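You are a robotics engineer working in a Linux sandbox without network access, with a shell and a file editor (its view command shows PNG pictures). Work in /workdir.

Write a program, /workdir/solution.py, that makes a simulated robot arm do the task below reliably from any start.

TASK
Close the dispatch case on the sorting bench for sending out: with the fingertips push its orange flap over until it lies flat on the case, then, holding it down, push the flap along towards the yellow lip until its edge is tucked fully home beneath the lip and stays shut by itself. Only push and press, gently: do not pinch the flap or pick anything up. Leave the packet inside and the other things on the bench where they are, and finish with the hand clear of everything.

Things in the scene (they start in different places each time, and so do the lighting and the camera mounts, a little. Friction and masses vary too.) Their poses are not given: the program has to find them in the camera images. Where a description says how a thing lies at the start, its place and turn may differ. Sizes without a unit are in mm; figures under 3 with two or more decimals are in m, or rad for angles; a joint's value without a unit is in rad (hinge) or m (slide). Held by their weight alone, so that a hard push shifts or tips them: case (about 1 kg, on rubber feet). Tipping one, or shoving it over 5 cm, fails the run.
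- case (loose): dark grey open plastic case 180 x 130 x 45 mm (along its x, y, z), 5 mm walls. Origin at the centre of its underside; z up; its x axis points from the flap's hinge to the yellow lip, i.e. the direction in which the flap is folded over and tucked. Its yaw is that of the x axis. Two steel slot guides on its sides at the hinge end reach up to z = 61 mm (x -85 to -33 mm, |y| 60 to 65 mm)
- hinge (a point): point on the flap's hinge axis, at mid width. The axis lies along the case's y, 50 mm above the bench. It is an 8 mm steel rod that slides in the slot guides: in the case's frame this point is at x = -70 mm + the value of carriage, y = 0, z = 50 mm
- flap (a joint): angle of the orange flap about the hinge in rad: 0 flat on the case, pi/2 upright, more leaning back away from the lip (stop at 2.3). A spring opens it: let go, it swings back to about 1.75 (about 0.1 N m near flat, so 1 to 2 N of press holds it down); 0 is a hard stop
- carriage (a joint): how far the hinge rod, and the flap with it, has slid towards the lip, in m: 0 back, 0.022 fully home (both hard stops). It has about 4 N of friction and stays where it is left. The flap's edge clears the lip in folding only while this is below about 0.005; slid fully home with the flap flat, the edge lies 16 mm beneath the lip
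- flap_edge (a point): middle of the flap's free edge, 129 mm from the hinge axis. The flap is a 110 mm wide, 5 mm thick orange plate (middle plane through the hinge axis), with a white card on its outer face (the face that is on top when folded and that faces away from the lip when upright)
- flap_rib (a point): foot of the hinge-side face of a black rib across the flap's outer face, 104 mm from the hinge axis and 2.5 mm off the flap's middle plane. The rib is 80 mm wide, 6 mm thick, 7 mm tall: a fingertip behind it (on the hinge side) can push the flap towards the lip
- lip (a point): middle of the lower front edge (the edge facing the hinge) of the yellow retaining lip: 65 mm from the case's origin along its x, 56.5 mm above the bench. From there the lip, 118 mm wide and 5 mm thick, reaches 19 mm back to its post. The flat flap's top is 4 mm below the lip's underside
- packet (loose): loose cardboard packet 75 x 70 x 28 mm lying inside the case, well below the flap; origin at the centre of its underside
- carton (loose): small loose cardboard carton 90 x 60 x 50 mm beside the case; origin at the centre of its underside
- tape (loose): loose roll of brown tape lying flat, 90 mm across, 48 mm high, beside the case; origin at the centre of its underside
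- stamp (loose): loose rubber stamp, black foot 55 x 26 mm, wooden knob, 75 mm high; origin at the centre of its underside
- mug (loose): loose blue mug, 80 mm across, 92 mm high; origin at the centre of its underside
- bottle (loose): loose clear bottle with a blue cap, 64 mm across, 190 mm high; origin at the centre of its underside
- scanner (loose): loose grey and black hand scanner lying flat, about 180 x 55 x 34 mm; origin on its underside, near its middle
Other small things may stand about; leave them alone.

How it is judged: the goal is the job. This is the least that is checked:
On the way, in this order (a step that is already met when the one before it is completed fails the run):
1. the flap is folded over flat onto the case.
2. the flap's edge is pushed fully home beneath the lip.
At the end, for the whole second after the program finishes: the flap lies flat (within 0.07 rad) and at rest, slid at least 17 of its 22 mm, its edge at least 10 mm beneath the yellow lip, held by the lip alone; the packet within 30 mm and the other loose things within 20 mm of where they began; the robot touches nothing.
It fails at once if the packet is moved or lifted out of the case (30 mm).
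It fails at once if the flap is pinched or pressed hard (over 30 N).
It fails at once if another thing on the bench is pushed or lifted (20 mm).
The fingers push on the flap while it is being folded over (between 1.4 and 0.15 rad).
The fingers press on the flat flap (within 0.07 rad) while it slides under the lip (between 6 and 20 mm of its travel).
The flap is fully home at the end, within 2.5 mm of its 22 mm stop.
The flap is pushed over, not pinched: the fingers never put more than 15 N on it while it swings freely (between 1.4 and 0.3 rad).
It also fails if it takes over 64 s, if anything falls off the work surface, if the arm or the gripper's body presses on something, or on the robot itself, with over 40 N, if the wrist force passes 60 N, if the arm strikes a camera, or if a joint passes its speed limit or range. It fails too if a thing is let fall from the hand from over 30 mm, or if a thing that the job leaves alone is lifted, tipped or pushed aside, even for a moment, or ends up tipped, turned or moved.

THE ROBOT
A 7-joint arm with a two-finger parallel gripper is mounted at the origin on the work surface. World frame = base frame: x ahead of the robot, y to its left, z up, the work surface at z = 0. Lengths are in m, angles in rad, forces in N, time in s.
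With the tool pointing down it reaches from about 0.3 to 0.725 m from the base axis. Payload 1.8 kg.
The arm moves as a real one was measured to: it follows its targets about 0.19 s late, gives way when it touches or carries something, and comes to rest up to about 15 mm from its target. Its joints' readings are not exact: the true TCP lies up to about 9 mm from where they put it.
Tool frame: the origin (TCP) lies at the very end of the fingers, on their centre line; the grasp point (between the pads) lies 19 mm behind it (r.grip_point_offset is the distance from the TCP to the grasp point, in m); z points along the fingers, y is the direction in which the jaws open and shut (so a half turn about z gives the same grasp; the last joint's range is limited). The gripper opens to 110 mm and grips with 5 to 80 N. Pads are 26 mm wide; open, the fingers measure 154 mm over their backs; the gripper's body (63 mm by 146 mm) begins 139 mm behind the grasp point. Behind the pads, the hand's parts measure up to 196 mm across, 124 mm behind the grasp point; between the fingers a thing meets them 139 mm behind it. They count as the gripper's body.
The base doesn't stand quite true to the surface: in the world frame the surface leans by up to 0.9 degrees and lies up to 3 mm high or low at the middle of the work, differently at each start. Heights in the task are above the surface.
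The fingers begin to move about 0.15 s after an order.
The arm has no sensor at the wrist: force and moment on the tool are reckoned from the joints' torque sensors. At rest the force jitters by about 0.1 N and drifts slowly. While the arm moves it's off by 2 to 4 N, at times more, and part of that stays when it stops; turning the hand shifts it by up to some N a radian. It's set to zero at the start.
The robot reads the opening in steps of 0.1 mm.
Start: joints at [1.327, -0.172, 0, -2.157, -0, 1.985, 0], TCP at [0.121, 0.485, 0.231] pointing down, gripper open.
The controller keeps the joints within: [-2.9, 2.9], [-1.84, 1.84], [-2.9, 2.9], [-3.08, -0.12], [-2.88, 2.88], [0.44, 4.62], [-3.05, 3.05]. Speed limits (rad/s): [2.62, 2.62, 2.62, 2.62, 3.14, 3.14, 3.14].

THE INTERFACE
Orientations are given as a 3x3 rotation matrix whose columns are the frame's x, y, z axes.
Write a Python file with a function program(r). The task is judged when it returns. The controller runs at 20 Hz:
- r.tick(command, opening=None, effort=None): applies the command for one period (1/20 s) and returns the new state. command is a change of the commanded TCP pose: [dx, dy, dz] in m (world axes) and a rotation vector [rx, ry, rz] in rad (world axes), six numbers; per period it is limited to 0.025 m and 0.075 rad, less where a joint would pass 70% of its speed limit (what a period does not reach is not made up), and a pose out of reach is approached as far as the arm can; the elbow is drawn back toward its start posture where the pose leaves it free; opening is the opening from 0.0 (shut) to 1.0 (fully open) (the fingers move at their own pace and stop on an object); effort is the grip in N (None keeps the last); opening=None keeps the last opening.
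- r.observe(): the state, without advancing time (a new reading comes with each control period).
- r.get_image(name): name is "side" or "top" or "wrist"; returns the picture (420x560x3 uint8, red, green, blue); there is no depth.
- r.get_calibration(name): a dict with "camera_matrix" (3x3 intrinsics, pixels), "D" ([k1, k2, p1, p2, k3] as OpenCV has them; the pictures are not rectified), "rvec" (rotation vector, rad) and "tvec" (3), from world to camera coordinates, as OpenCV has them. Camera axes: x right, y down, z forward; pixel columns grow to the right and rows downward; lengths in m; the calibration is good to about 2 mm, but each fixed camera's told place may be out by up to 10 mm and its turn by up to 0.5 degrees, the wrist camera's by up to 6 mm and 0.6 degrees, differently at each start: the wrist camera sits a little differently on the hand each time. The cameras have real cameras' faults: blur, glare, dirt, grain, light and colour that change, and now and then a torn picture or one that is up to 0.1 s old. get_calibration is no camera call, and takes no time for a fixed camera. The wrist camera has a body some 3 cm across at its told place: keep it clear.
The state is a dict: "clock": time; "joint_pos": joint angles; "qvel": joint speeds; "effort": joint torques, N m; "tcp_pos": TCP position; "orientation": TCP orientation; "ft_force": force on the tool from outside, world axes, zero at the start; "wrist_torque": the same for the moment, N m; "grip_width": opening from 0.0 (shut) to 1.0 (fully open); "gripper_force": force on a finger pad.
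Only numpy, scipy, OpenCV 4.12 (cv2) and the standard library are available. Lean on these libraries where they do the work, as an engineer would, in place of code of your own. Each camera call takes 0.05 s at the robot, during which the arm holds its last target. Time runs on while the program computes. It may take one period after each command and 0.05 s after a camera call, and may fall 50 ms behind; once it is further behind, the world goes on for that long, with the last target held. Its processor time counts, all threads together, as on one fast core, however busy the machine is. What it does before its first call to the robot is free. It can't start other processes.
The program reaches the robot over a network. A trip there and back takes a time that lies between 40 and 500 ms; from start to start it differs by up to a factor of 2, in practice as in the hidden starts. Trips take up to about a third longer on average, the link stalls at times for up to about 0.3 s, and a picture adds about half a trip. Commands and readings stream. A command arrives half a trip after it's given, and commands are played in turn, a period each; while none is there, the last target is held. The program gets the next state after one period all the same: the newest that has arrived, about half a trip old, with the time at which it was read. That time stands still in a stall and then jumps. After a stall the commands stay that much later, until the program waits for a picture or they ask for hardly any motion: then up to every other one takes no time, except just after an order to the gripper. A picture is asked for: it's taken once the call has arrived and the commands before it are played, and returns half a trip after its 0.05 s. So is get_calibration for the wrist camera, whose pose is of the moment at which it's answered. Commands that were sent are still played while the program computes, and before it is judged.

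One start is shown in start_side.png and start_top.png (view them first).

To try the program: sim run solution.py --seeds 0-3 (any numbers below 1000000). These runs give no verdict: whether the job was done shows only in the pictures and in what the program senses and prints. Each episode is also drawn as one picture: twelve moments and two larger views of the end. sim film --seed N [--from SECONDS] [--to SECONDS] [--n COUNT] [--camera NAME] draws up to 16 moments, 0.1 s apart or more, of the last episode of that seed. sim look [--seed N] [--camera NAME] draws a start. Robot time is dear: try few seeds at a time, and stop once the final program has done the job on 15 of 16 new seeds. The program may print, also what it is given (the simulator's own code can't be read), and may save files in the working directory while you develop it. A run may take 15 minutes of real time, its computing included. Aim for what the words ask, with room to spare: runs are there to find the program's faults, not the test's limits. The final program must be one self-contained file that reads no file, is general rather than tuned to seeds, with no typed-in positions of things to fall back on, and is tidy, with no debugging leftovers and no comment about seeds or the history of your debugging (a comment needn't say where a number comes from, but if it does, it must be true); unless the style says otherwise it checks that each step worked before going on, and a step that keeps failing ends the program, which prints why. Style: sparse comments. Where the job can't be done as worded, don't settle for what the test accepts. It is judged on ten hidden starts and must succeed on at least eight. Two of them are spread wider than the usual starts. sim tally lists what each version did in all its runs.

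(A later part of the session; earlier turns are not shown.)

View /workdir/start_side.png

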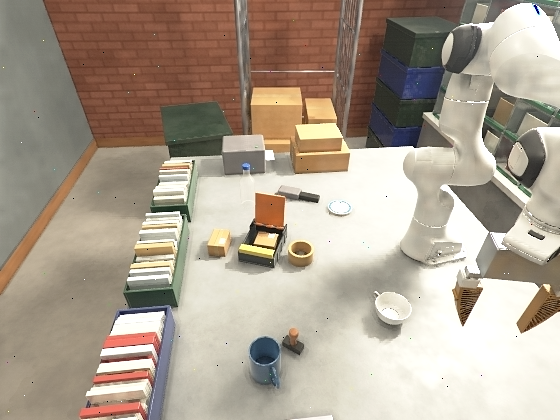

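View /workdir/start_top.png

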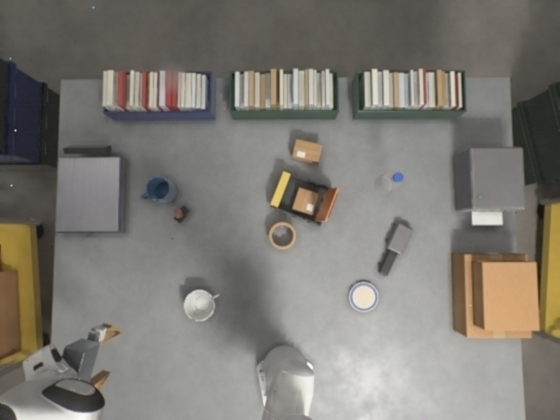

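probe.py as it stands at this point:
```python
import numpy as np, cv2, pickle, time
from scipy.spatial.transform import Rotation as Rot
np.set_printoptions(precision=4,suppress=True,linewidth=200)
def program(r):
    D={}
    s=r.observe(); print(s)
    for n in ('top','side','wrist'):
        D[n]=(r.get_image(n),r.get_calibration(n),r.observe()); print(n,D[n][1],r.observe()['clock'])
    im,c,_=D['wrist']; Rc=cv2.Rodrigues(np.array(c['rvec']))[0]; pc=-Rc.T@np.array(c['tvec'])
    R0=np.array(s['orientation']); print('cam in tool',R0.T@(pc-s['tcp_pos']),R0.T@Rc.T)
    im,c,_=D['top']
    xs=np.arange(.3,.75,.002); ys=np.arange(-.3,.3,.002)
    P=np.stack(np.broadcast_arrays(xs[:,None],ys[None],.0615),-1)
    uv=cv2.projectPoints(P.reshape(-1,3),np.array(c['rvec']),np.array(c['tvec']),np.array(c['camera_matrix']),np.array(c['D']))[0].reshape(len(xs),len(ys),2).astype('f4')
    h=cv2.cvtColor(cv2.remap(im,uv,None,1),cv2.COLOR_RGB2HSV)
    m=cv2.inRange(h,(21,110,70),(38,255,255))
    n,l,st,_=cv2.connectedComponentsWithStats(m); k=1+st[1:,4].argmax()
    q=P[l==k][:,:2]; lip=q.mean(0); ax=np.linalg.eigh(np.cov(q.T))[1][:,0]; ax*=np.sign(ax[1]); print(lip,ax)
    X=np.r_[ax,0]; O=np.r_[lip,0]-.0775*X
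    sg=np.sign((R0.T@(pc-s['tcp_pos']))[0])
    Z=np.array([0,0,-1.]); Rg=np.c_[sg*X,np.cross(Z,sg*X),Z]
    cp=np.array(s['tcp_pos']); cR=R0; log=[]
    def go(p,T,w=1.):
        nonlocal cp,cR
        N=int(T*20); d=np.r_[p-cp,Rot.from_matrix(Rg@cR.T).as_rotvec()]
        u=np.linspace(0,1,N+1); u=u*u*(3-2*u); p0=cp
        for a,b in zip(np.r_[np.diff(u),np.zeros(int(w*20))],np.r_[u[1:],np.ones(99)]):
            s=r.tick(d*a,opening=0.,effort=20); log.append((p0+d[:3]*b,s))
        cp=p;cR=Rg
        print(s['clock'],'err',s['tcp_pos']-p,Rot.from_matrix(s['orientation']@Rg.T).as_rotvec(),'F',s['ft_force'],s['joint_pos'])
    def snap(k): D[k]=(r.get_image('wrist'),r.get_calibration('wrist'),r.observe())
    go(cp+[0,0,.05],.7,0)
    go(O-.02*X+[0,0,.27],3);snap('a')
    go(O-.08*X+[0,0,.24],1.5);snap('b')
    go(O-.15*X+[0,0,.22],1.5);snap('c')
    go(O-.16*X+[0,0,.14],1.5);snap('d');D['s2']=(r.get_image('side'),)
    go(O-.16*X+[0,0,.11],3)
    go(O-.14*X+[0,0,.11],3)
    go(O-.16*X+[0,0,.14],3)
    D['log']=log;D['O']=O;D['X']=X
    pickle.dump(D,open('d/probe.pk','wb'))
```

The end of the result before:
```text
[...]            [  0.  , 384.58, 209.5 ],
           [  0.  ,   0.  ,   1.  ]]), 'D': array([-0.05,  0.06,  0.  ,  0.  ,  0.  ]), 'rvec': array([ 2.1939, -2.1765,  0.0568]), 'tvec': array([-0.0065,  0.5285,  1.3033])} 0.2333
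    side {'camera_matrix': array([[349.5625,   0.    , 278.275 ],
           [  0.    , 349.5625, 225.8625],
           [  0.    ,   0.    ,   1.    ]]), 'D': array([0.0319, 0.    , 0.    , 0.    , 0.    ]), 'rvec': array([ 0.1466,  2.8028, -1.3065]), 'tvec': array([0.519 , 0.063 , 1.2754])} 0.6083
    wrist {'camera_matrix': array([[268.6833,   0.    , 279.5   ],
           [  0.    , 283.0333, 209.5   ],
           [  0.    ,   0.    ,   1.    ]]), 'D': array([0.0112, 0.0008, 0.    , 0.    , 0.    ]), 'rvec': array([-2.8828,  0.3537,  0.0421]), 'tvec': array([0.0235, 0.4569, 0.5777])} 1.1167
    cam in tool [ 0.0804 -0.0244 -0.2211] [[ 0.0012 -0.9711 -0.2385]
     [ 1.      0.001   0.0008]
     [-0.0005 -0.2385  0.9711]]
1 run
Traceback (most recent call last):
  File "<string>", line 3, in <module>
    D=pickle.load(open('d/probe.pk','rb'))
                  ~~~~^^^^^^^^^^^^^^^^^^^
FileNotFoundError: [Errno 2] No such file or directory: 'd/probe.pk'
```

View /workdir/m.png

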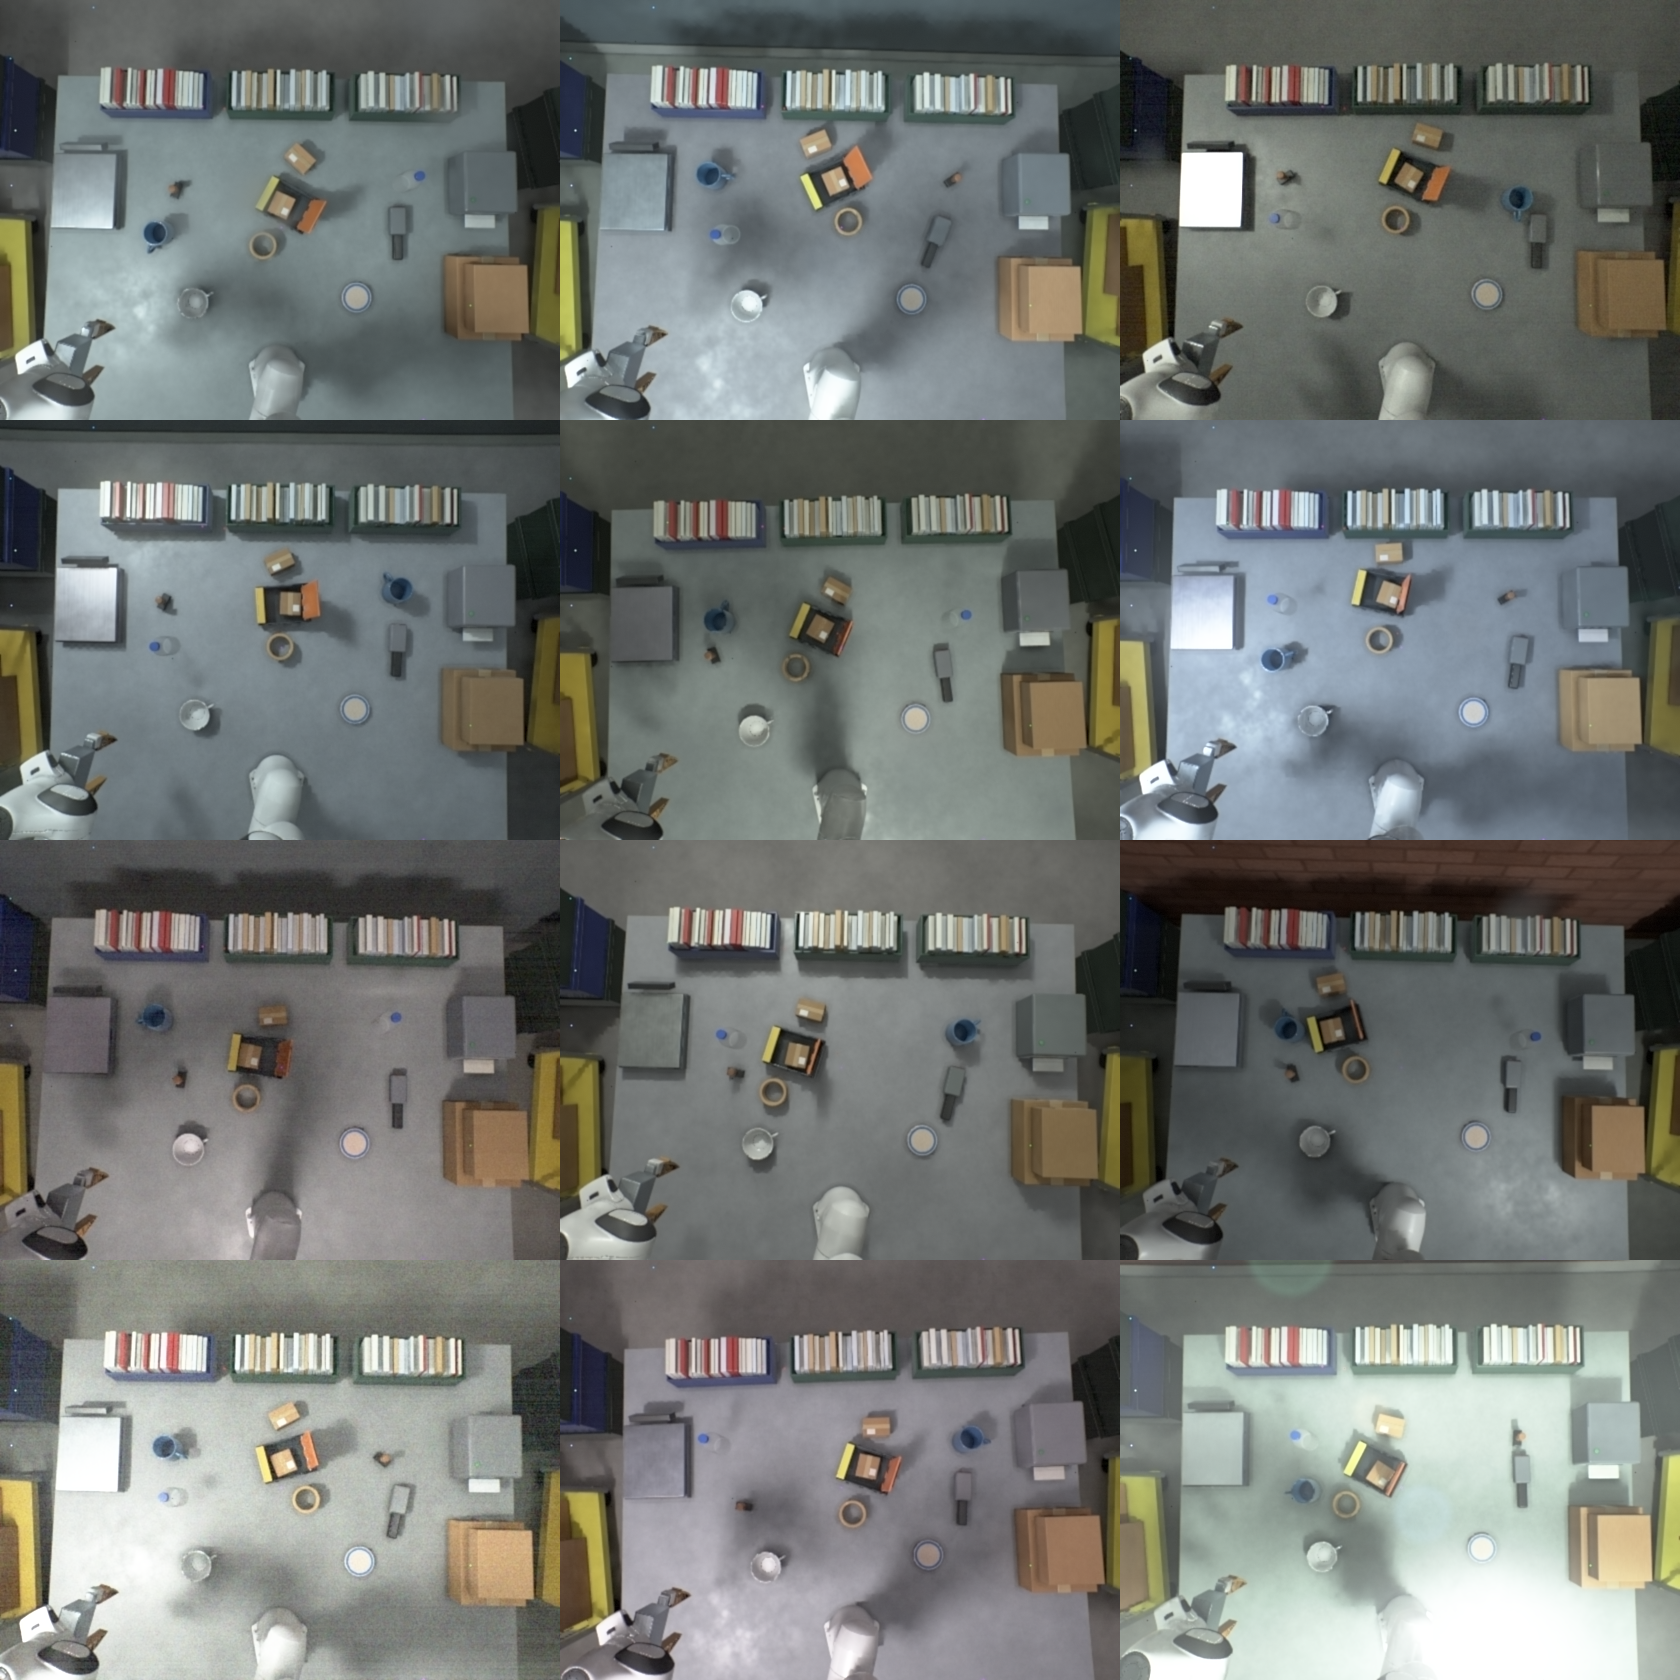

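```bash
cd /workdir; for s in $(seq 12 35); do sim look --seed $s --camera top >/dev/null; done; cat > top.py <<'E'
import numpy as np, cv2
from scipy.spatial.transform import Rotation as Rot
def project(points, cal):
    points = np.asarray(points, float)
    cam = Rot.from_rotvec(cal["rvec"]).apply(points.reshape(-1, 3)) + cal["tvec"]
    uv = cv2.projectPoints(cam, np.zeros(3), np.zeros(3), np.array(cal["camera_matrix"]), np.array(cal["D"]))[0]
    return uv.reshape(points.shape[:-1] + (2,))
def rectify(img, cal, corner, du, dv, size):
    R=cv2.Rodrigues(np.array(cal['rvec']))[0]
    H=np.c_[R@du,R@dv,R@corner+cal['tvec']]
    m=cv2.initUndistortRectifyMap(np.array(cal['camera_matrix']),np.array(cal['D']),np.linalg.inv(H),np.eye(3),size,cv2.CV_32FC1)
    return cv2.remap(img,*m,cv2.INTER_LINEAR,borderMode=cv2.BORDER_REPLICATE)
cal={'camera_matrix': np.array([[384.58,0,279.5],[0,384.58,209.5],[0,0,1]]),'D':np.array([-0.05,0.06,0,0,0]),'rvec':np.array([2.1939,-2.1765,0.0568]),'tvec':np.array([-0.0065,0.5285,1.3033])}
if __name__=='__main__':
  T=[]
  for i in list(range(1,13))+list(range(15,39)):
    im=cv2.imread(f'pics/look_{i}.png')[...,::-1].copy()
    v=rectify(im,cal,np.array([.2,-.4,.0615]),np.array([.003,0,0]),np.array([0,.003,0]),(200,267))
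    f=cv2.GaussianBlur(v.astype('f4'),(0,0),.8); f/=np.median(f.reshape(-1,3),0)
    T.append(np.clip(f*130,0,255).astype('u1')[30:230])
  cv2.imwrite('m.png',np.vstack([np.hstack(T[k*9:k*9+9]) for k in range(4)])[...,::-1])
  im=cv2.imread('pics/look_1.png');print(im[190:194,264:270],cv2.cvtColor(im,cv2.COLOR_BGR2HSV)[190:194,264:270])
E
python3 top.py
```

View /workdir/m.png

```text
[[[120 150 144]
  [125 163 158]
  [121 167 163]
  [119 171 168]
  [117 173 171]
  [116 174 172]]

 [[125 158 153]
  [124 166 162]
  [120 168 165]
  [118 171 169]
  [117 174 172]
  [117 174 172]]

 [[125 163 158]
  [123 167 163]
  [119 169 166]
  [118 172 169]
  [118 173 171]
  [121 175 174]]

 [[124 164 160]
  [120 167 164]
  [119 171 168]
  [119 173 171]
  [119 173 171]
  [123 175 173]]] [[[ 36  51 150]
  [ 34  59 163]
  [ 33  70 167]
  [ 32  78 171]
  [ 31  83 173]
  [ 31  85 174]]

 [[ 35  53 158]
  [ 33  65 166]
  [ 32  73 168]
  [ 31  79 171]
  [ 31  84 174]
  [ 31  84 174]]

 [[ 34  59 163]
  [ 33  67 167]
  [ 32  75 169]
  [ 32  80 172]
  [ 31  81 173]
  [ 31  79 175]]

 [[ 33  62 164]
  [ 32  72 167]
  [ 32  78 171]
  [ 31  80 173]
  [ 31  80 173]
  [ 31  76 175]]]
```

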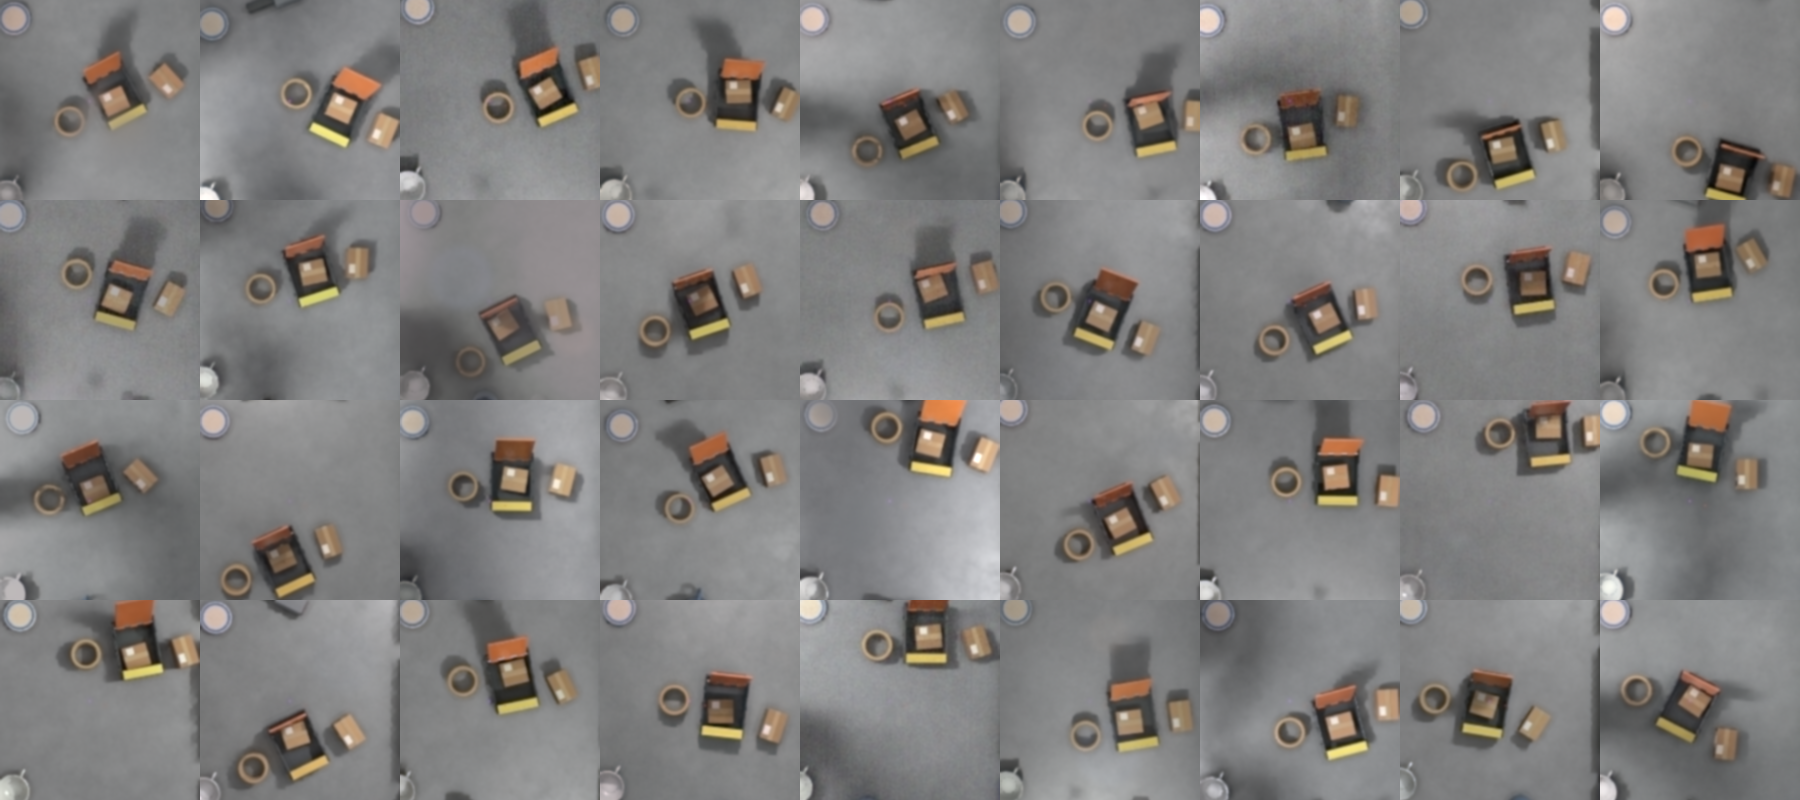

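```bash
cd /workdir; cat > top2.py <<'E'
from top import *
def find_case(img, cal):
    step, half = 0.004, 30
    corner = np.array([0.18, -0.48, .0615])
    view = rectify(img.astype(np.float32), cal, corner, [step, 0, 0], [0, step, 0], (165, 240))
    view /= np.median(view, axis=(0, 1))
    yellow = view[..., :2].min(2) - view[..., 2]
    blue = view[..., 2].copy()
    gx, gy = np.meshgrid(*[np.arange(-half, half + 1) * step] * 2)
    best = (-1,)
    for yaw in np.radians(np.arange(-90, 270, 4)):
        x, y = gx * np.cos(yaw) + gy * np.sin(yaw), gy * np.cos(yaw) - gx * np.sin(yaw)
        lip = (abs(x - 0.0775) < 0.0125) & (abs(y) < 0.059)
        bench = (abs(x) > 0.09) | (abs(y) > 0.065)
        lip, bench = (cv2.GaussianBlur(np.float32(m), (0, 0), 0.8) for m in (lip, bench))
        near = np.float32((abs(x - 0.0775) < 0.03) & (abs(y) < 0.08))
        score = np.nan_to_num(cv2.matchTemplate(yellow, lip, cv2.TM_CCOEFF_NORMED, mask=near), posinf=0,neginf=0).clip(0,1)
        score *= cv2.matchTemplate(blue, bench, cv2.TM_CCOEFF_NORMED).clip(0)
        _, peak, _, at = cv2.minMaxLoc(score)
        if peak > best[0]:
            best = (peak, *(corner[:2] + (np.array(at) + half) * step), yaw)
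    return best
if __name__=='__main__':
  import time
  cv2.setNumThreads(1)
  for i in list(range(1,13))+list(range(15,39)):
    im=cv2.imread(f'pics/look_{i}.png')[...,::-1].copy();t=time.time()
    b=find_case(im,cal);print(i,np.round(b[:3],3),round(np.degrees(b[3])),round(time.time()-t,2))
E
python3 top2.py
python3 - <<'E'
s=open('/workdir/probe.py').read()
a=s.index("    xs=np.arange"); b=s.index("    sg=")
s=s[:a]+"    b=find_case(im,c);print(b);X=np.array([np.cos(b[3]),np.sin(b[3]),0]);O=np.array([b[1],b[2],0])\n"+s[b:]
t=open('/workdir/top.py').read().split("cal={")[0]+open('/workdir/top2.py').read().split("if __name")[0].replace("from top import *","")
open('/workdir/probe.py','w').write(t+s)
E
```

```text
1 [ 0.526  0.544 -0.032] 62 0.54
2 [0.372 0.62  0.02 ] 114 0.54
3 [ 0.489  0.64  -0.04 ] 66 0.52
4 [ 0.54   0.608 -0.016] 94 0.51
5 [0.586 0.528 0.06 ] 66 0.51
6 [0.582 0.652 0.06 ] 78 0.52
7 [0.553 0.508 0.068] 82 0.52
8 [0.479 0.516 0.152] 70 0.51
9 [0.552 0.596 0.204] 106 0.51
10 [ 0.55   0.564 -0.024] 106 0.51
11 [ 0.588  0.532 -0.096] 70 0.5
12 [0.6   0.532 0.076] 66 0.52
15 [0.646 0.5   0.004] 70 0.51
16 [ 0.652  0.612 -0.028] 78 0.53
17 [ 0.397  0.52  -0.004] -66 0.51
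18 [0.468 0.564 0.044] 66 0.52
19 [ 0.723  0.588 -0.068] 82 0.51
20 [ 0.57   0.524 -0.104] 82 0.51
21 [ 0.601  0.472 -0.072] 66 0.51
22 [0.696 0.452 0.172] 66 0.51
23 [ 0.447  0.536 -0.072] 90 0.51
24 [ 0.514  0.556 -0.084] 66 0.52
25 [ 0.343  0.6   -0.184] 98 0.52
26 [0.492 0.564 0.048] 66 0.52
27 [ 0.521  0.608 -0.088] 90 0.52
28 [ 0.445  0.636 -0.208] 82 0.52
29 [ 0.425  0.508 -0.168] 102 0.54
30 [ 0.313  0.608 -0.172] 78 0.54
31 [0.454 0.488 0.124] 62 0.52
32 [ 0.539  0.532 -0.072] 78 0.52
33 [0.697 0.572 0.008] 98 0.52
34 [ 0.397  0.58  -0.216] 90 0.52
35 [0.55  0.6   0.044] 78 0.52
36 [0.452 0.62  0.064] 74 0.53
37 [0.606 0.456 0.004] 98 0.52
38 [0.464 0.464 0.012] 118 0.52
```

```bash
cd /workdir; sed -i 's/yellow = view\[..., :2\].min(2) - view\[..., 2\]/yellow = (view @ np.float32([-0.7, 1.7, -1])).clip(0)/; s/blue = view\[..., 2\].copy()/blue = view[..., 2].clip(0, 1)/; s/np.arange(-90, 270, 4)/np.arange(-90, 270, 5)/' top2.py probe.py; python3 top2.py | awk '{printf "%s; ",$0}'; sim run probe.py --seeds 0 && python3 -c "
import pickle,cv2,numpy as np
D=pickle.load(open('d/probe.pk','rb'))
cv2.imwrite('m.png',cv2.resize(np.vstack([np.hstack([D[k][0] for k in ks]) for ks in ('ab','cd')])[...,::-1],None,fx=1.5,fy=1.5))"
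```

```text
1 [ 0.553  0.544 -0.032] 60 0.43; 2 [0.436 0.62  0.02 ] 115 0.44; 3 [ 0.506  0.64  -0.04 ] 65 0.43; 4 [ 0.542  0.608 -0.016] 90 0.42; 5 [0.607 0.528 0.06 ] 70 0.42; 6 [0.582 0.652 0.056] 80 0.41; 7 [0.587 0.508 0.072] 85 0.41; 8 [0.493 0.516 0.152] 70 0.41; 9 [0.569 0.596 0.204] 105 0.41; 10 [ 0.572  0.564 -0.024] 105 0.41; 11 [ 0.607  0.532 -0.096] 70 0.41; 12 [0.598 0.532 0.076] 65 0.41; 15 [0.649 0.5   0.004] 70 0.41; 16 [ 0.65   0.616 -0.028] 80 0.41; 17 [0.382 0.504 0.028] 110 0.41; 18 [0.497 0.564 0.044] 65 0.41; 19 [ 0.721  0.588 -0.068] 80 0.4; 20 [ 0.581  0.524 -0.104] 80 0.4; 21 [ 0.606  0.472 -0.072] 65 0.4; 22 [0.703 0.452 0.172] 65 0.39; 23 [ 0.461  0.536 -0.072] 90 0.39; 24 [ 0.528  0.556 -0.084] 65 0.39; 25 [ 0.355  0.6   -0.184] 100 0.39; 26 [0.507 0.564 0.048] 65 0.39; 27 [ 0.546  0.608 -0.088] 90 0.39; 28 [ 0.409  0.636 -0.208] 85 0.39; 29 [ 0.455  0.508 -0.168] 105 0.39; 30 [ 0.343  0.604 -0.172] 75 0.38; 31 [0.455 0.488 0.124] 60 0.39; 32 [ 0.546  0.532 -0.072] 75 0.39; 33 [0.693 0.572 0.008] 95 0.4; 34 [ 0.42   0.58  -0.216] 90 0.4; 35 [0.57  0.6   0.044] 80 0.41; 36 [0.491 0.62  0.064] 75 0.39; 37 [0.608 0.456 0.004] 100 0.39; 38 [0.482 0.464 0.012] 120 0.39; seed 0: ran (30.12 s, 0.42 s of it while the program computed)
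  peaks (forces smoothed over 0.04 s; joint_speed as a share of its limit): {'wrist_N': 0.9, 'joint_speed': 0.22}
  printed:
    {'clock': 0.0, 'joint_pos': array([ 1.327 , -0.1727, -0.0016, -2.156 , -0.    ,  1.9855,  0.    ]), 'qvel': array([-0.0012,  0.0004, -0.0008,  0.0003,  0.0008,  0.0012,  0.    ]), 'effort': array([  0.1131, -27.0148,   0.025 ,  24.835 ,   0.7369,   2.5448,  -0.0407]), 'tcp_pos': array([0.1216, 0.4856, 0.232 ]), 'orientation': array([[ 0.2429,  0.97  ,  0.0003],
           [ 0.97  , -0.2429,  0.0022],
           [ 0.0022, -0.0003, -1.    ]]), 'ft_force': array([0., 0., 0.]), 'wrist_torque': array([-0.0015, -0.001 , -0.0022]), 'gripper_force': 0.0, 'grip_width': 0.9998552036199095}
    top {'camera_matrix': array([[384.58,   0.  , 279.5 ],
           [  0.  , 384.58, 209.5 ],
           [  0.  ,   0.  ,   1.  ]]), 'D': array([-0.05,  0.06,  0.  ,  0.  ,  0.  ]), 'rvec': array([ 2.1939, -2.1765,  0.0568]), 'tvec': array([-0.0065,  0.5285,  1.3033])} 0.2333
    side {'camera_matrix': array([[349.5625,   0.    , 278.275 ],
           [  0.    , 349.5625, 225.8625],
           [  0.    ,   0.    ,   1.    ]]), 'D': array([0.0319, 0.    , 0.    , 0.    , 0.    ]), 'rvec': array([ 0.1466,  2.8028, -1.3065]), 'tvec': array([0.519 , 0.063 , 1.2754])} 0.6083
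    wrist {'camera_matrix': array([[268.6833,   0.    , 279.5   ],
           [  0.    , 283.0333, 209.5   ],
           [  0.    ,   0.    ,   1.    ]]), 'D': array([0.0112, 0.0008, 0.    , 0.    , 0.    ]), 'rvec': array([-2.8828,  0.3537,  0.0421]), 'tvec': array([0.0235, 0.4569, 0.5777])} 1.1167
    cam in tool [ 0.0804 -0.0244 -0.2211] [[ 0.0012 -0.9711 -0.2385]
     [ 1.      0.001   0.0008]
     [-0.0005 -0.2385  0.9711]]
    (0.5533966422080994, np.float64(0.544), np.float64(-0.03199999999999997), np.float64(1.0471975511965976))
    2.2333 err [ 0.0016  0.0044 -0.0389] [ 0.0109 -0.0035  0.1914] F [-2.185   0.9858 -2.208 ] [ 1.3265 -0.1742 -0.0021 -2.1309 -0.      1.9681  0.0858]
    6.25 err [-0.0042 -0.0025 -0.0005] [-0.0156  0.0005 -0.0058] F [ 1.6334  0.2398 -2.2355] [ 0.4041 -0.1038 -0.4717 -1.9699 -0.0657  1.8772 -1.0871]
    9.325 err [ 0.0015 -0.0049 -0.0003] [-0.0202  0.02   -0.0068] F [ 0.1802 -0.5787 -0.3233] [ 0.0519 -0.1142 -0.2348 -2.0644 -0.0534  1.9367 -1.202 ]
    12.3917 err [ 0.0011 -0.0044 -0.0007] [-0.0147  0.0228 -0.0058] F [ 1.4745  0.6017 -1.0664] [-0.1712 -0.1529 -0.1487 -2.1615 -0.0478  1.9927 -1.3394]
    15.4833 err [-0.0022 -0.0025  0.0022] [-0.0138  0.0163 -0.004 ] F [ 0.6079 -0.9272 -0.1687] [-0.2685 -0.0956 -0.0784 -2.3087 -0.0322  2.2024 -1.3706]
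    20.4083 err [-0.0019 -0.0025  0.0032] [-0.0138  0.0155 -0.0036] F [1.7457 1.2277 0.3356] [-0.3175 -0.0536 -0.0307 -2.3428 -0.0261  2.2792 -1.3747]
    24.4083 err [-0.0057 -0.0048  0.002 ] [-0.0106  0.0127  0.019 ] F [ 0.2527 -1.3913 -0.9082] [-0.3204 -0.0504  0.0026 -2.3428 -0.0185  2.2837 -1.3719]
    28.3917 err [ 0.0065 -0.0024 -0.0063] [-0.0181 -0.0112 -0.0047] F [-0.0916  0.6635 -1.2971] [-0.3327 -0.0845 -0.0122 -2.327  -0.0185  2.259  -1.3757]
seed 0 drawn, picture: /workdir/pics/film_2_0.png
1 run
```

View /workdir/m.png

View /workdir/pics/film_2_0.png

```bash
cd /workdir; python3 -c "
import pickle,cv2,numpy as np
np.set_printoptions(precision=1,suppress=True,linewidth=200)
D=pickle.load(open('d/probe.pk','rb'))
for k in ['wrist']+list('abcd'):
  _,c,s=D[k];Rc=cv2.Rodrigues(c['rvec'])[0]; pc=-Rc.T@c['tvec'];print(1e3*s['orientation'].T@(pc-s['tcp_pos']))
for p,s in D['log'][140::4]: print(round(s['clock'],2),p*1e3,(s['tcp_pos']-p)*1e3,s['ft_force'],s['gripper_force'],s['grip_width'])
"
```

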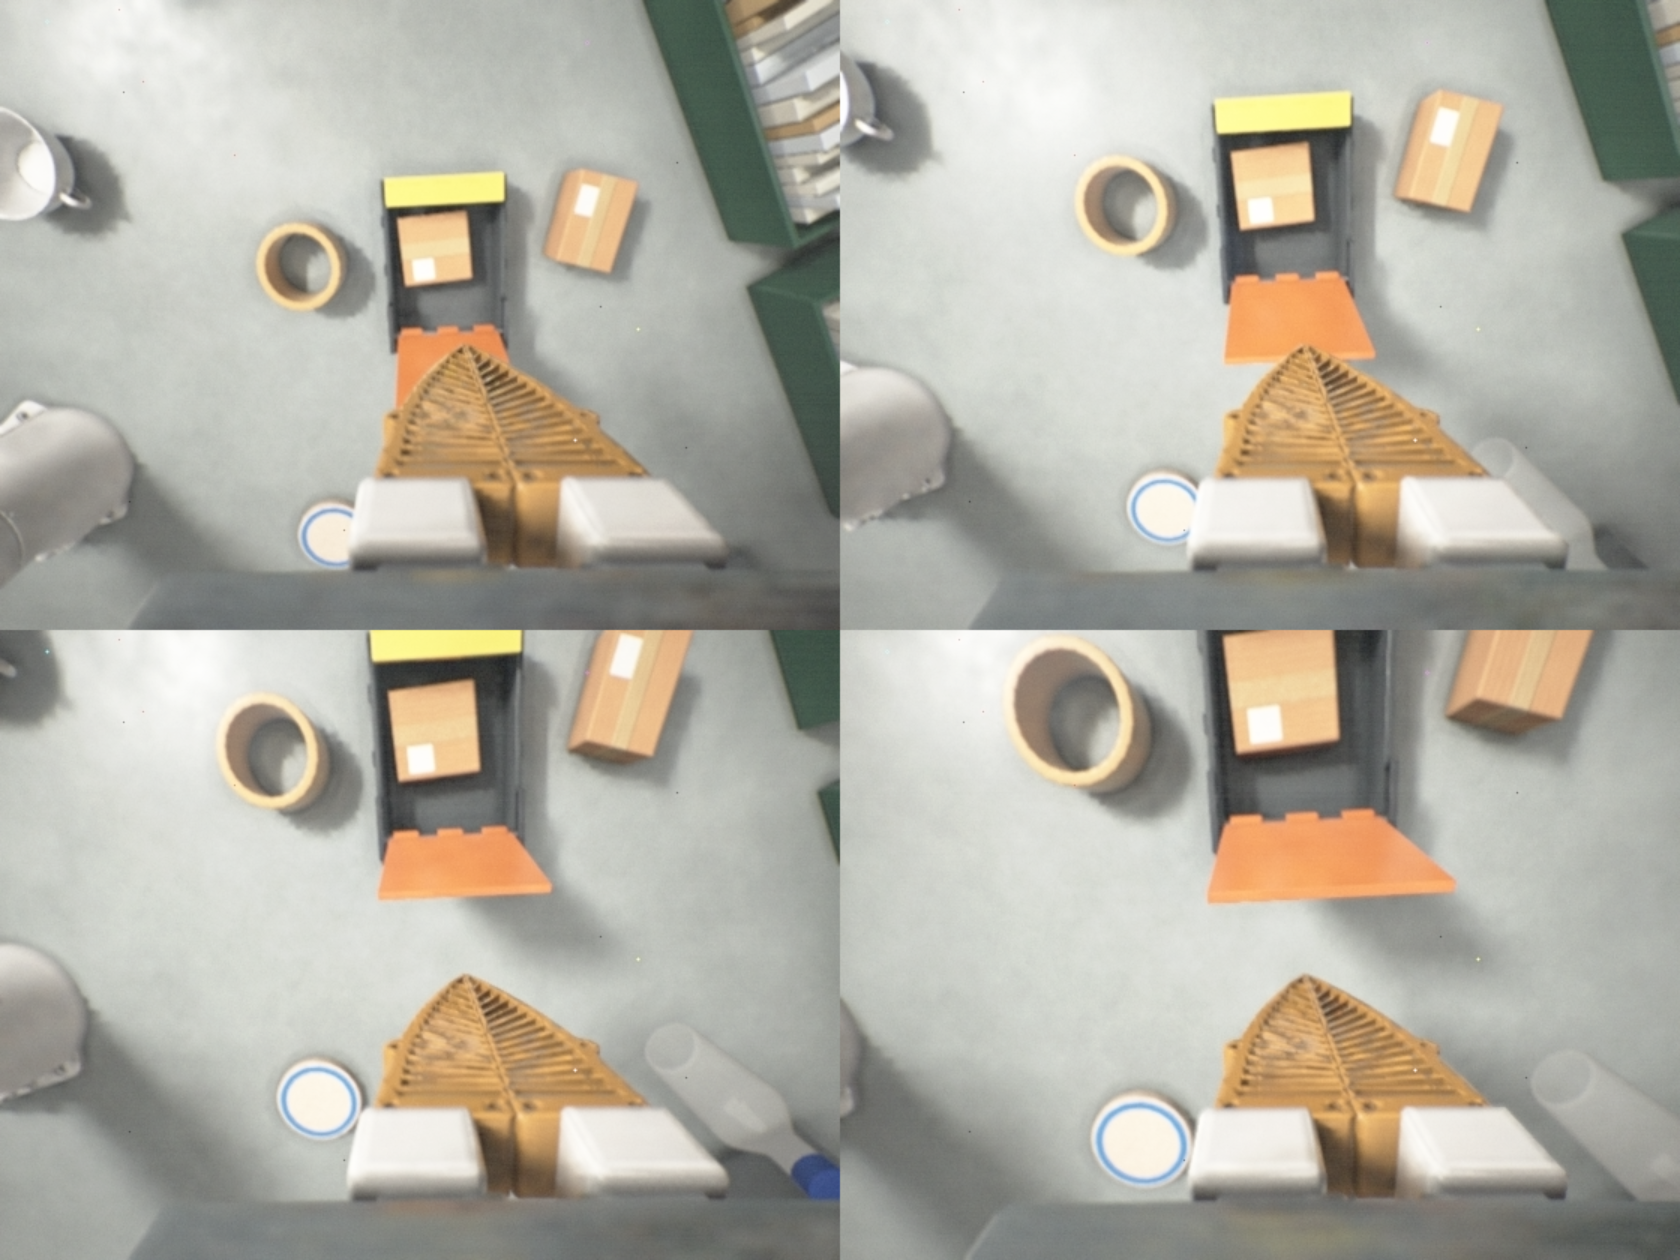

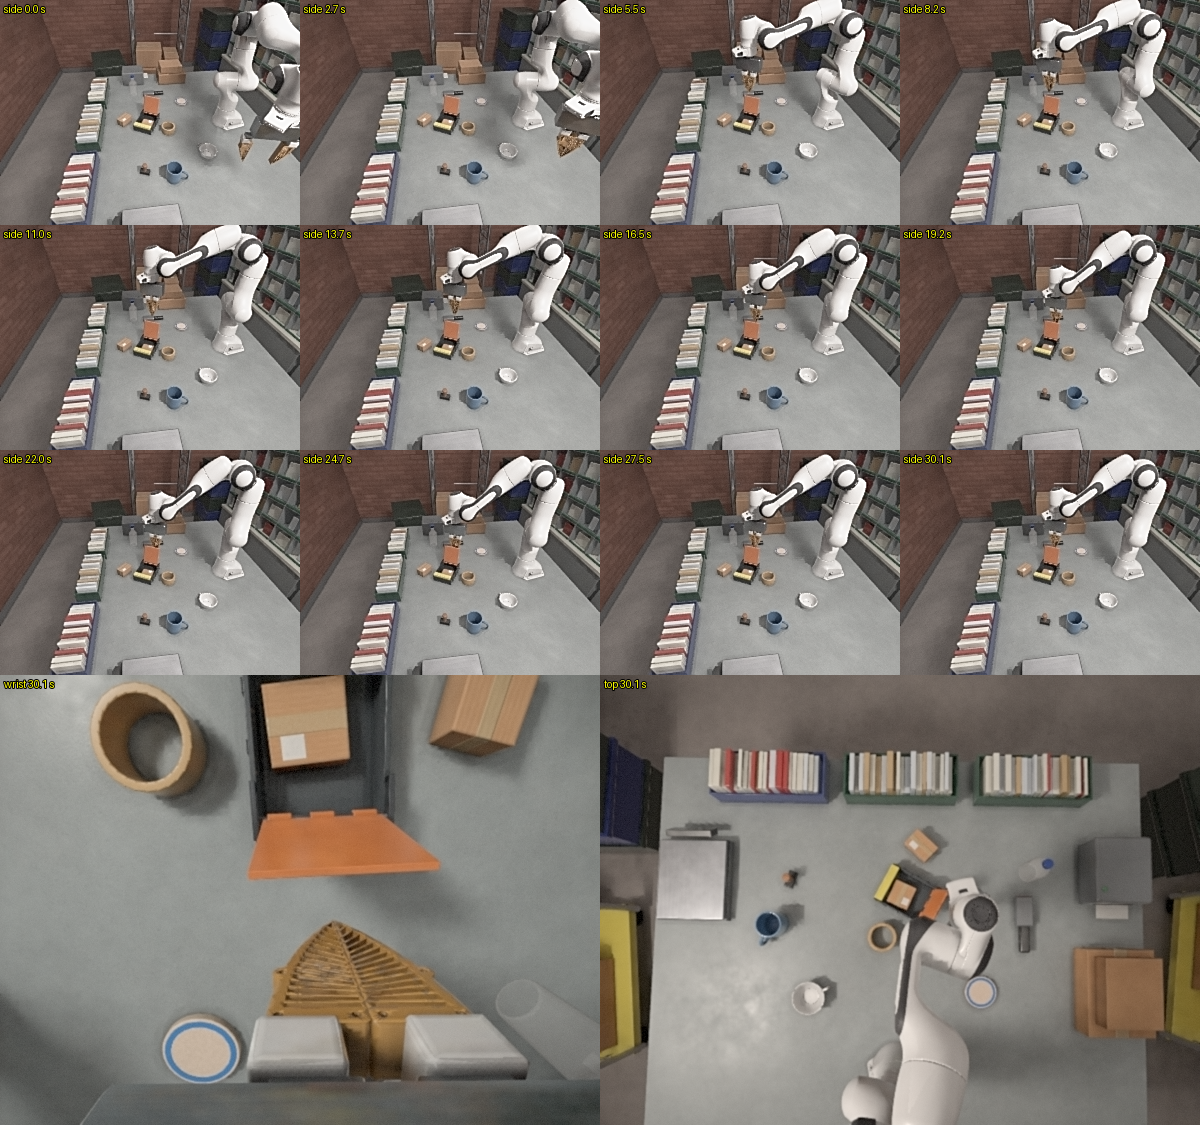

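```text
[  80.4  -24.4 -221.1]
[  80.4  -24.4 -221.1]
[  80.4  -24.4 -221.1]
[  80.4  -24.4 -221.1]
[  80.4  -24.4 -221.1]
9.18 [ 504.  -101.3  240. ] [ 1.6 -4.8 -0.4] [ 0.1 -0.7 -0.6] 0.0 0.003909502262443439
9.96 [ 503.9 -101.5  239.9] [ 1.4 -4.7 -0.1] [ 0.5 -1.8  0. ] 0.0 0.003909502262443439
10.15 [ 501.4 -105.8  238.5] [ 3.9 -0.4  1.3] [ 0.5 -1.7 -0.1] 0.0 0.003909502262443439
10.35 [ 496.4 -114.4  235.7] [8.7 7.8 3.9] [ 0.4 -1.7  0.4] 0.0 0.003909502262443439
10.56 [ 490.  -125.6  232. ] [13.2 14.1  5.7] [ 0.7  1.  -0.2] 0.0 0.003909502262443439
10.73 [ 483.  -137.6  228. ] [16.1 18.   6.8] [ 0.4  0.6 -0.2] 0.0 0.003909502262443439
10.96 [ 476.6 -148.8  224.3] [15.6 17.1  6.5] [ 1.9  1.  -2.3] 0.0 0.003909502262443439
11.15 [ 471.6 -157.4  221.5] [14.  15.   5.7] [ 0.1 -0.1 -1.8] 0.0 0.003909502262443439
11.36 [ 469.1 -161.7  220.1] [9.6 8.1 3.3] [-0.5  0.6 -1.7] 0.0 0.003909502262443439
11.56 [ 469.  -161.9  220. ] [ 4.4 -0.1  0.5] [ 1.   1.1 -0.7] 0.0 0.003909502262443439
11.76 [ 469.  -161.9  220. ] [ 1.5 -4.2 -0.9] [ 1.5 -0.7 -0.3] 0.0 0.003909502262443439
11.96 [ 469.  -161.9  220. ] [ 1.3 -4.2 -0.8] [ 3.5  0.3 -1.5] 0.0 0.003909502262443439
12.16 [ 469.  -161.9  220. ] [ 1.4 -4.  -0.7] [ 2.8 -0.  -1.7] 0.0 0.003909502262443439
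12.34 [ 469.  -161.9  220. ] [ 1.2 -4.4 -0.7] [ 1.7  0.7 -1.3] 0.0 0.003909502262443439
13.13 [ 468.9 -162.1  217.8] [ 1.2 -4.2  1.7] [ 2.2  0.7 -0.9] 0.0 0.003909502262443439
13.34 [ 468.3 -163.1  209. ] [ 1.8 -3.3 10.4] [ 1.5  0.7 -0.7] 0.0 0.003909502262443439
13.54 [ 467.5 -164.5  195.6] [ 2.6 -2.  21.7] [ 0.6  2.  -0.6] 0.0 0.003909502262443439
13.74 [ 466.5 -166.2  180. ] [ 2.7 -0.9 30.4] [ 3.  -0.5 -0.6] 0.0 0.003909502262443439
13.94 [ 465.5 -167.9  164.4] [ 1.3  0.  34.2] [-2.2  0.4 -0.9] 0.0 0.003909502262443439
14.13 [ 464.7 -169.4  151. ] [ 0.4  0.2 33.2] [ 0.4  0.3 -0.9] 0.0 0.003909502262443439
14.33 [ 464.1 -170.3  142.2] [-0.3 -0.4 25.8] [ 0.6 -1.1 -1.3] 0.0 0.003909502262443439
14.54 [ 464.  -170.6  140. ] [-1.2 -1.6 13.6] [-0.8 -0.5 -1.5] 0.0 0.003909502262443439
14.74 [ 464.  -170.6  140. ] [-2.1 -2.4  4.6] [ 0.8 -0.1 -1.6] 0.0 0.003909502262443439
14.94 [ 464.  -170.6  140. ] [-2.4 -2.6  2.1] [ 1.7 -0.8 -0.8] 0.0 0.003909502262443439
15.14 [ 464.  -170.6  140. ] [-2.2 -2.6  2.1] [ 0.8 -0.7 -0.4] 0.0 0.003909502262443439
15.32 [ 464.  -170.6  140. ] [-2.2 -2.5  2.2] [ 1.1 -1.  -0. ] 0.0 0.003909502262443439
16.4 [ 464.  -170.6  140. ] [-2.2 -2.6  2.2] [ 0.7 -0.7 -0.4] 0.0 0.003909502262443439
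16.66 [ 464.  -170.6  139.4] [-2.2 -2.6  2.8] [ 0.9 -0.6 -0.3] 0.0 0.003909502262443439
16.85 [ 464.  -170.6  138.2] [-2.2 -2.6  4. ] [ 0.9 -0.4 -0.4] 0.0 0.003909502262443439
17.04 [ 464.  -170.6  136.4] [-2.  -2.6  5.8] [ 0.9 -1.   0.1] 0.0 0.003909502262443439
17.26 [ 464.  -170.6  134.1] [-2.  -2.6  7.4] [ 0.9 -1.1 -0.7] 0.0 0.003909502262443439
17.44 [ 464.  -170.6  131.5] [-2.1 -2.5  8.4] [ 0.6 -2.8 -0.8] 0.0 0.003909502262443439
17.66 [ 464.  -170.6  128.7] [-2.1 -2.5  8.7] [-1.2 -2.5 -3.3] 0.0 0.003909502262443439
17.86 [ 464.  -170.6  125.7] [-2.  -2.5  9.1] [-0.5  1.1 -1.9] 0.0 0.003909502262443439
18.04 [ 464.  -170.6  122.8] [-2.  -2.5  9.5] [2.9 0.3 0.6] 0.0 0.003909502262443439
18.25 [ 464.  -170.6  119.8] [-2.  -2.5  9.3] [ 0.2 -0.6 -1.1] 0.0 0.003909502262443439
18.46 [ 464.  -170.6  117.1] [-2.  -2.5  8.9] [ 1.7 -1.8  0.6] 0.0 0.003909502262443439
18.66 [ 464.  -170.6  114.7] [-2.  -2.5  8.4] [ 0.8  0.2 -0.8] 0.0 0.003909502262443439
18.85 [ 464.  -170.6  112.7] [-1.9 -2.5  7.8] [ 0.9 -0.7 -1. ] 0.0 0.003909502262443439
19.04 [ 464.  -170.6  111.1] [-1.9 -2.5  7. ] [ 2.5 -2.  -1. ] 0.0 0.003909502262443439
19.23 [ 464.  -170.6  110.2] [-1.9 -2.5  5.9] [ 1.6  0.9 -0.6] 0.0 0.003909502262443439
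19.44 [ 464.  -170.6  110. ] [-1.9 -2.5  4.5] [ 0.8 -0.3 -1.9] 0.0 0.003909502262443439
19.66 [ 464.  -170.6  110. ] [-2.  -2.5  3.4] [ 1.7  1.7 -0.1] 0.0 0.003909502262443439
19.86 [ 464.  -170.6  110. ] [-2.  -2.5  3.2] [1.9 1.  0.3] 0.0 0.003909502262443439
20.06 [ 464.  -170.6  110. ] [-1.9 -2.5  3.2] [2.  1.  0.4] 0.0 0.003909502262443439
20.26 [ 464.  -170.6  110. ] [-1.9 -2.5  3.2] [2.  1.2 0.3] 0.0 0.003909502262443439
20.46 [ 464.  -170.5  110. ] [-1.9 -2.5  3.2] [1.9 1.  0.2] 0.0 0.003909502262443439
20.66 [ 464.2 -170.2  110. ] [-2.1 -2.9  3.2] [2.  1.1 0.1] 0.0 0.003909502262443439
20.86 [ 464.6 -169.5  110. ] [-2.5 -3.5  3.2] [2.  0.8 0.4] 0.0 0.003909502262443439
21.05 [ 465.2 -168.5  110. ] [-3.  -4.3  3.2] [1.4 0.8 0. ] 0.0 0.003909502262443439
21.24 [ 466.  -167.2  110. ] [-3.5 -4.9  3.2] [1.1 0.6 1.1] 0.0 0.003909502262443439
21.46 [ 466.8 -165.7  110. ] [-3.9 -5.3  3.2] [ 0.7  2.2 -0.2] 0.0 0.003909502262443439
21.66 [ 467.8 -164.   110. ] [-4.3 -5.7  3.1] [ 1.2  1.5 -2.2] 0.0 0.003909502262443439
21.86 [ 468.8 -162.3  110. ] [-4.7 -6.   3. ] [ 1.5  0.6 -1. ] 0.0 0.003909502262443439
22.06 [ 469.7 -160.6  110. ] [-5.1 -6.3  2.9] [ 0.3  0.8 -0.2] 0.0 0.003909502262443439
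22.15 [ 470.7 -158.9  110. ] [-5.8 -7.3  2.8] [ 0.7  0.5 -0.9] 0.0 0.003909502262443439
22.46 [ 471.6 -157.4  110. ] [-5.8 -6.6  2.6] [ 1.2  1.2 -0.5] 0.0 0.003909502262443439
22.66 [ 472.4 -155.9  110. ] [-6.3 -7.3  2.5] [ 0.9 -0.1 -1.1] 0.0 0.003909502262443439
22.86 [ 473.1 -154.8  110. ] [-6.5 -7.3  2.4] [ 1.3  1.2 -1. ] 0.0 0.003909502262443439
23.05 [ 473.6 -153.9  110. ] [-6.5 -6.9  2.3] [ 0.6 -1.5  0.1] 0.0 0.003909502262443439
23.25 [ 473.9 -153.4  110. ] [-6.3 -6.3  2.2] [-0.  -0.5 -0.4] 0.0 0.003909502262443439
23.46 [ 474.  -153.2  110. ] [-6.1 -5.6  2.1] [ 0.3  0.1 -0.3] 0.0 0.003909502262443439
23.66 [ 474.  -153.2  110. ] [-5.8 -5.   2. ] [ 0.3 -1.3 -0.8] 0.0 0.003909502262443439
23.86 [ 474.  -153.2  110. ] [-5.7 -4.8  2. ] [ 0.1 -1.5 -0.9] 0.0 0.003909502262443439
24.03 [ 474.  -153.2  110. ] [-5.7 -4.9  2. ] [ 0.2 -1.6 -1.1] 0.0 0.003909502262443439
24.06 [ 474.  -153.2  110. ] [-5.7 -4.9  2. ] [ 0.2 -1.4 -1.1] 0.0 0.003909502262443439
24.44 [ 474.  -153.3  110. ] [-5.7 -4.8  2. ] [ 0.3 -1.5 -0.9] 0.0 0.003909502262443439
24.66 [ 473.8 -153.6  110.6] [-5.5 -4.5  1.4] [ 0.3 -1.3 -1. ] 0.0 0.003909502262443439
24.86 [ 473.4 -154.3  111.8] [-5.1 -3.8  0.2] [ 0.3 -1.4 -0.9] 0.0 0.003909502262443439
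25.03 [ 472.8 -155.3  113.6] [-4.5 -2.8 -1.6] [ 0.2 -1.3 -0.9] 0.0 0.003909502262443439
25.25 [ 472.  -156.6  115.9] [-3.8 -1.5 -3.9] [ 0.2 -1.6 -1.1] 0.0 0.003909502262443439
25.44 [ 471.2 -158.1  118.5] [-2.9  0.  -6.4] [ 0.  -1.3 -1.1] 0.0 0.003909502262443439
25.66 [ 470.2 -159.8  121.3] [-1.   1.3 -8.5] [ 0.5 -0.8 -0.3] 0.0 0.003909502262443439
25.86 [ 469.2 -161.5  124.3] [  1.2   1.5 -10.1] [-0.8  0.4  0.1] 0.0 0.003909502262443439
26.06 [ 468.3 -163.2  127.2] [  3.3   1.3 -11.5] [0.8 0.2 1.5] 0.0 0.003909502262443439
26.23 [ 467.3 -164.9  130.2] [  5.1   1.4 -12.3] [ 0.1 -0.6 -1.7] 0.0 0.003909502262443439
26.46 [ 466.4 -166.5  132.9] [  6.8   1.  -11.9] [-0.2 -1.5 -1.7] 0.0 0.003909502262443439
26.65 [ 465.6 -167.9  135.3] [  7.9   0.6 -11.7] [-0.4 -1.  -2.3] 0.0 0.003909502262443439
26.84 [ 464.9 -169.   137.3] [  7.9   0.3 -11.2] [ 0.9 -2.  -1.3] 0.0 0.003909502262443439
26.92 [ 464.4 -169.9  138.9] [  8.2   0.7 -11.8] [ 0.4 -1.5 -2. ] 0.0 0.003909502262443439
27.25 [ 464.1 -170.4  139.8] [ 7.5 -0.6 -9. ] [ 2.2  1.  -2. ] 0.0 0.003909502262443439
27.46 [ 464.  -170.6  140. ] [ 7.2 -0.8 -8.5] [ 2.3  0.6 -1.8] 0.0 0.003909502262443439
27.66 [ 464.  -170.6  140. ] [ 6.8 -1.5 -7.5] [ 1.2  1.2 -1.8] 0.0 0.003909502262443439
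27.85 [ 464.  -170.6  140. ] [ 6.6 -2.1 -6.5] [-0.2  0.5 -1.3] 0.0 0.003909502262443439
28.06 [ 464.  -170.6  140. ] [ 6.5 -2.3 -6.3] [-0.1  0.6 -1.3] 0.0 0.003909502262443439
28.26 [ 464.  -170.6  140. ] [ 6.5 -2.3 -6.3] [-0.4  0.8 -1.6] 0.0 0.003909502262443439
```

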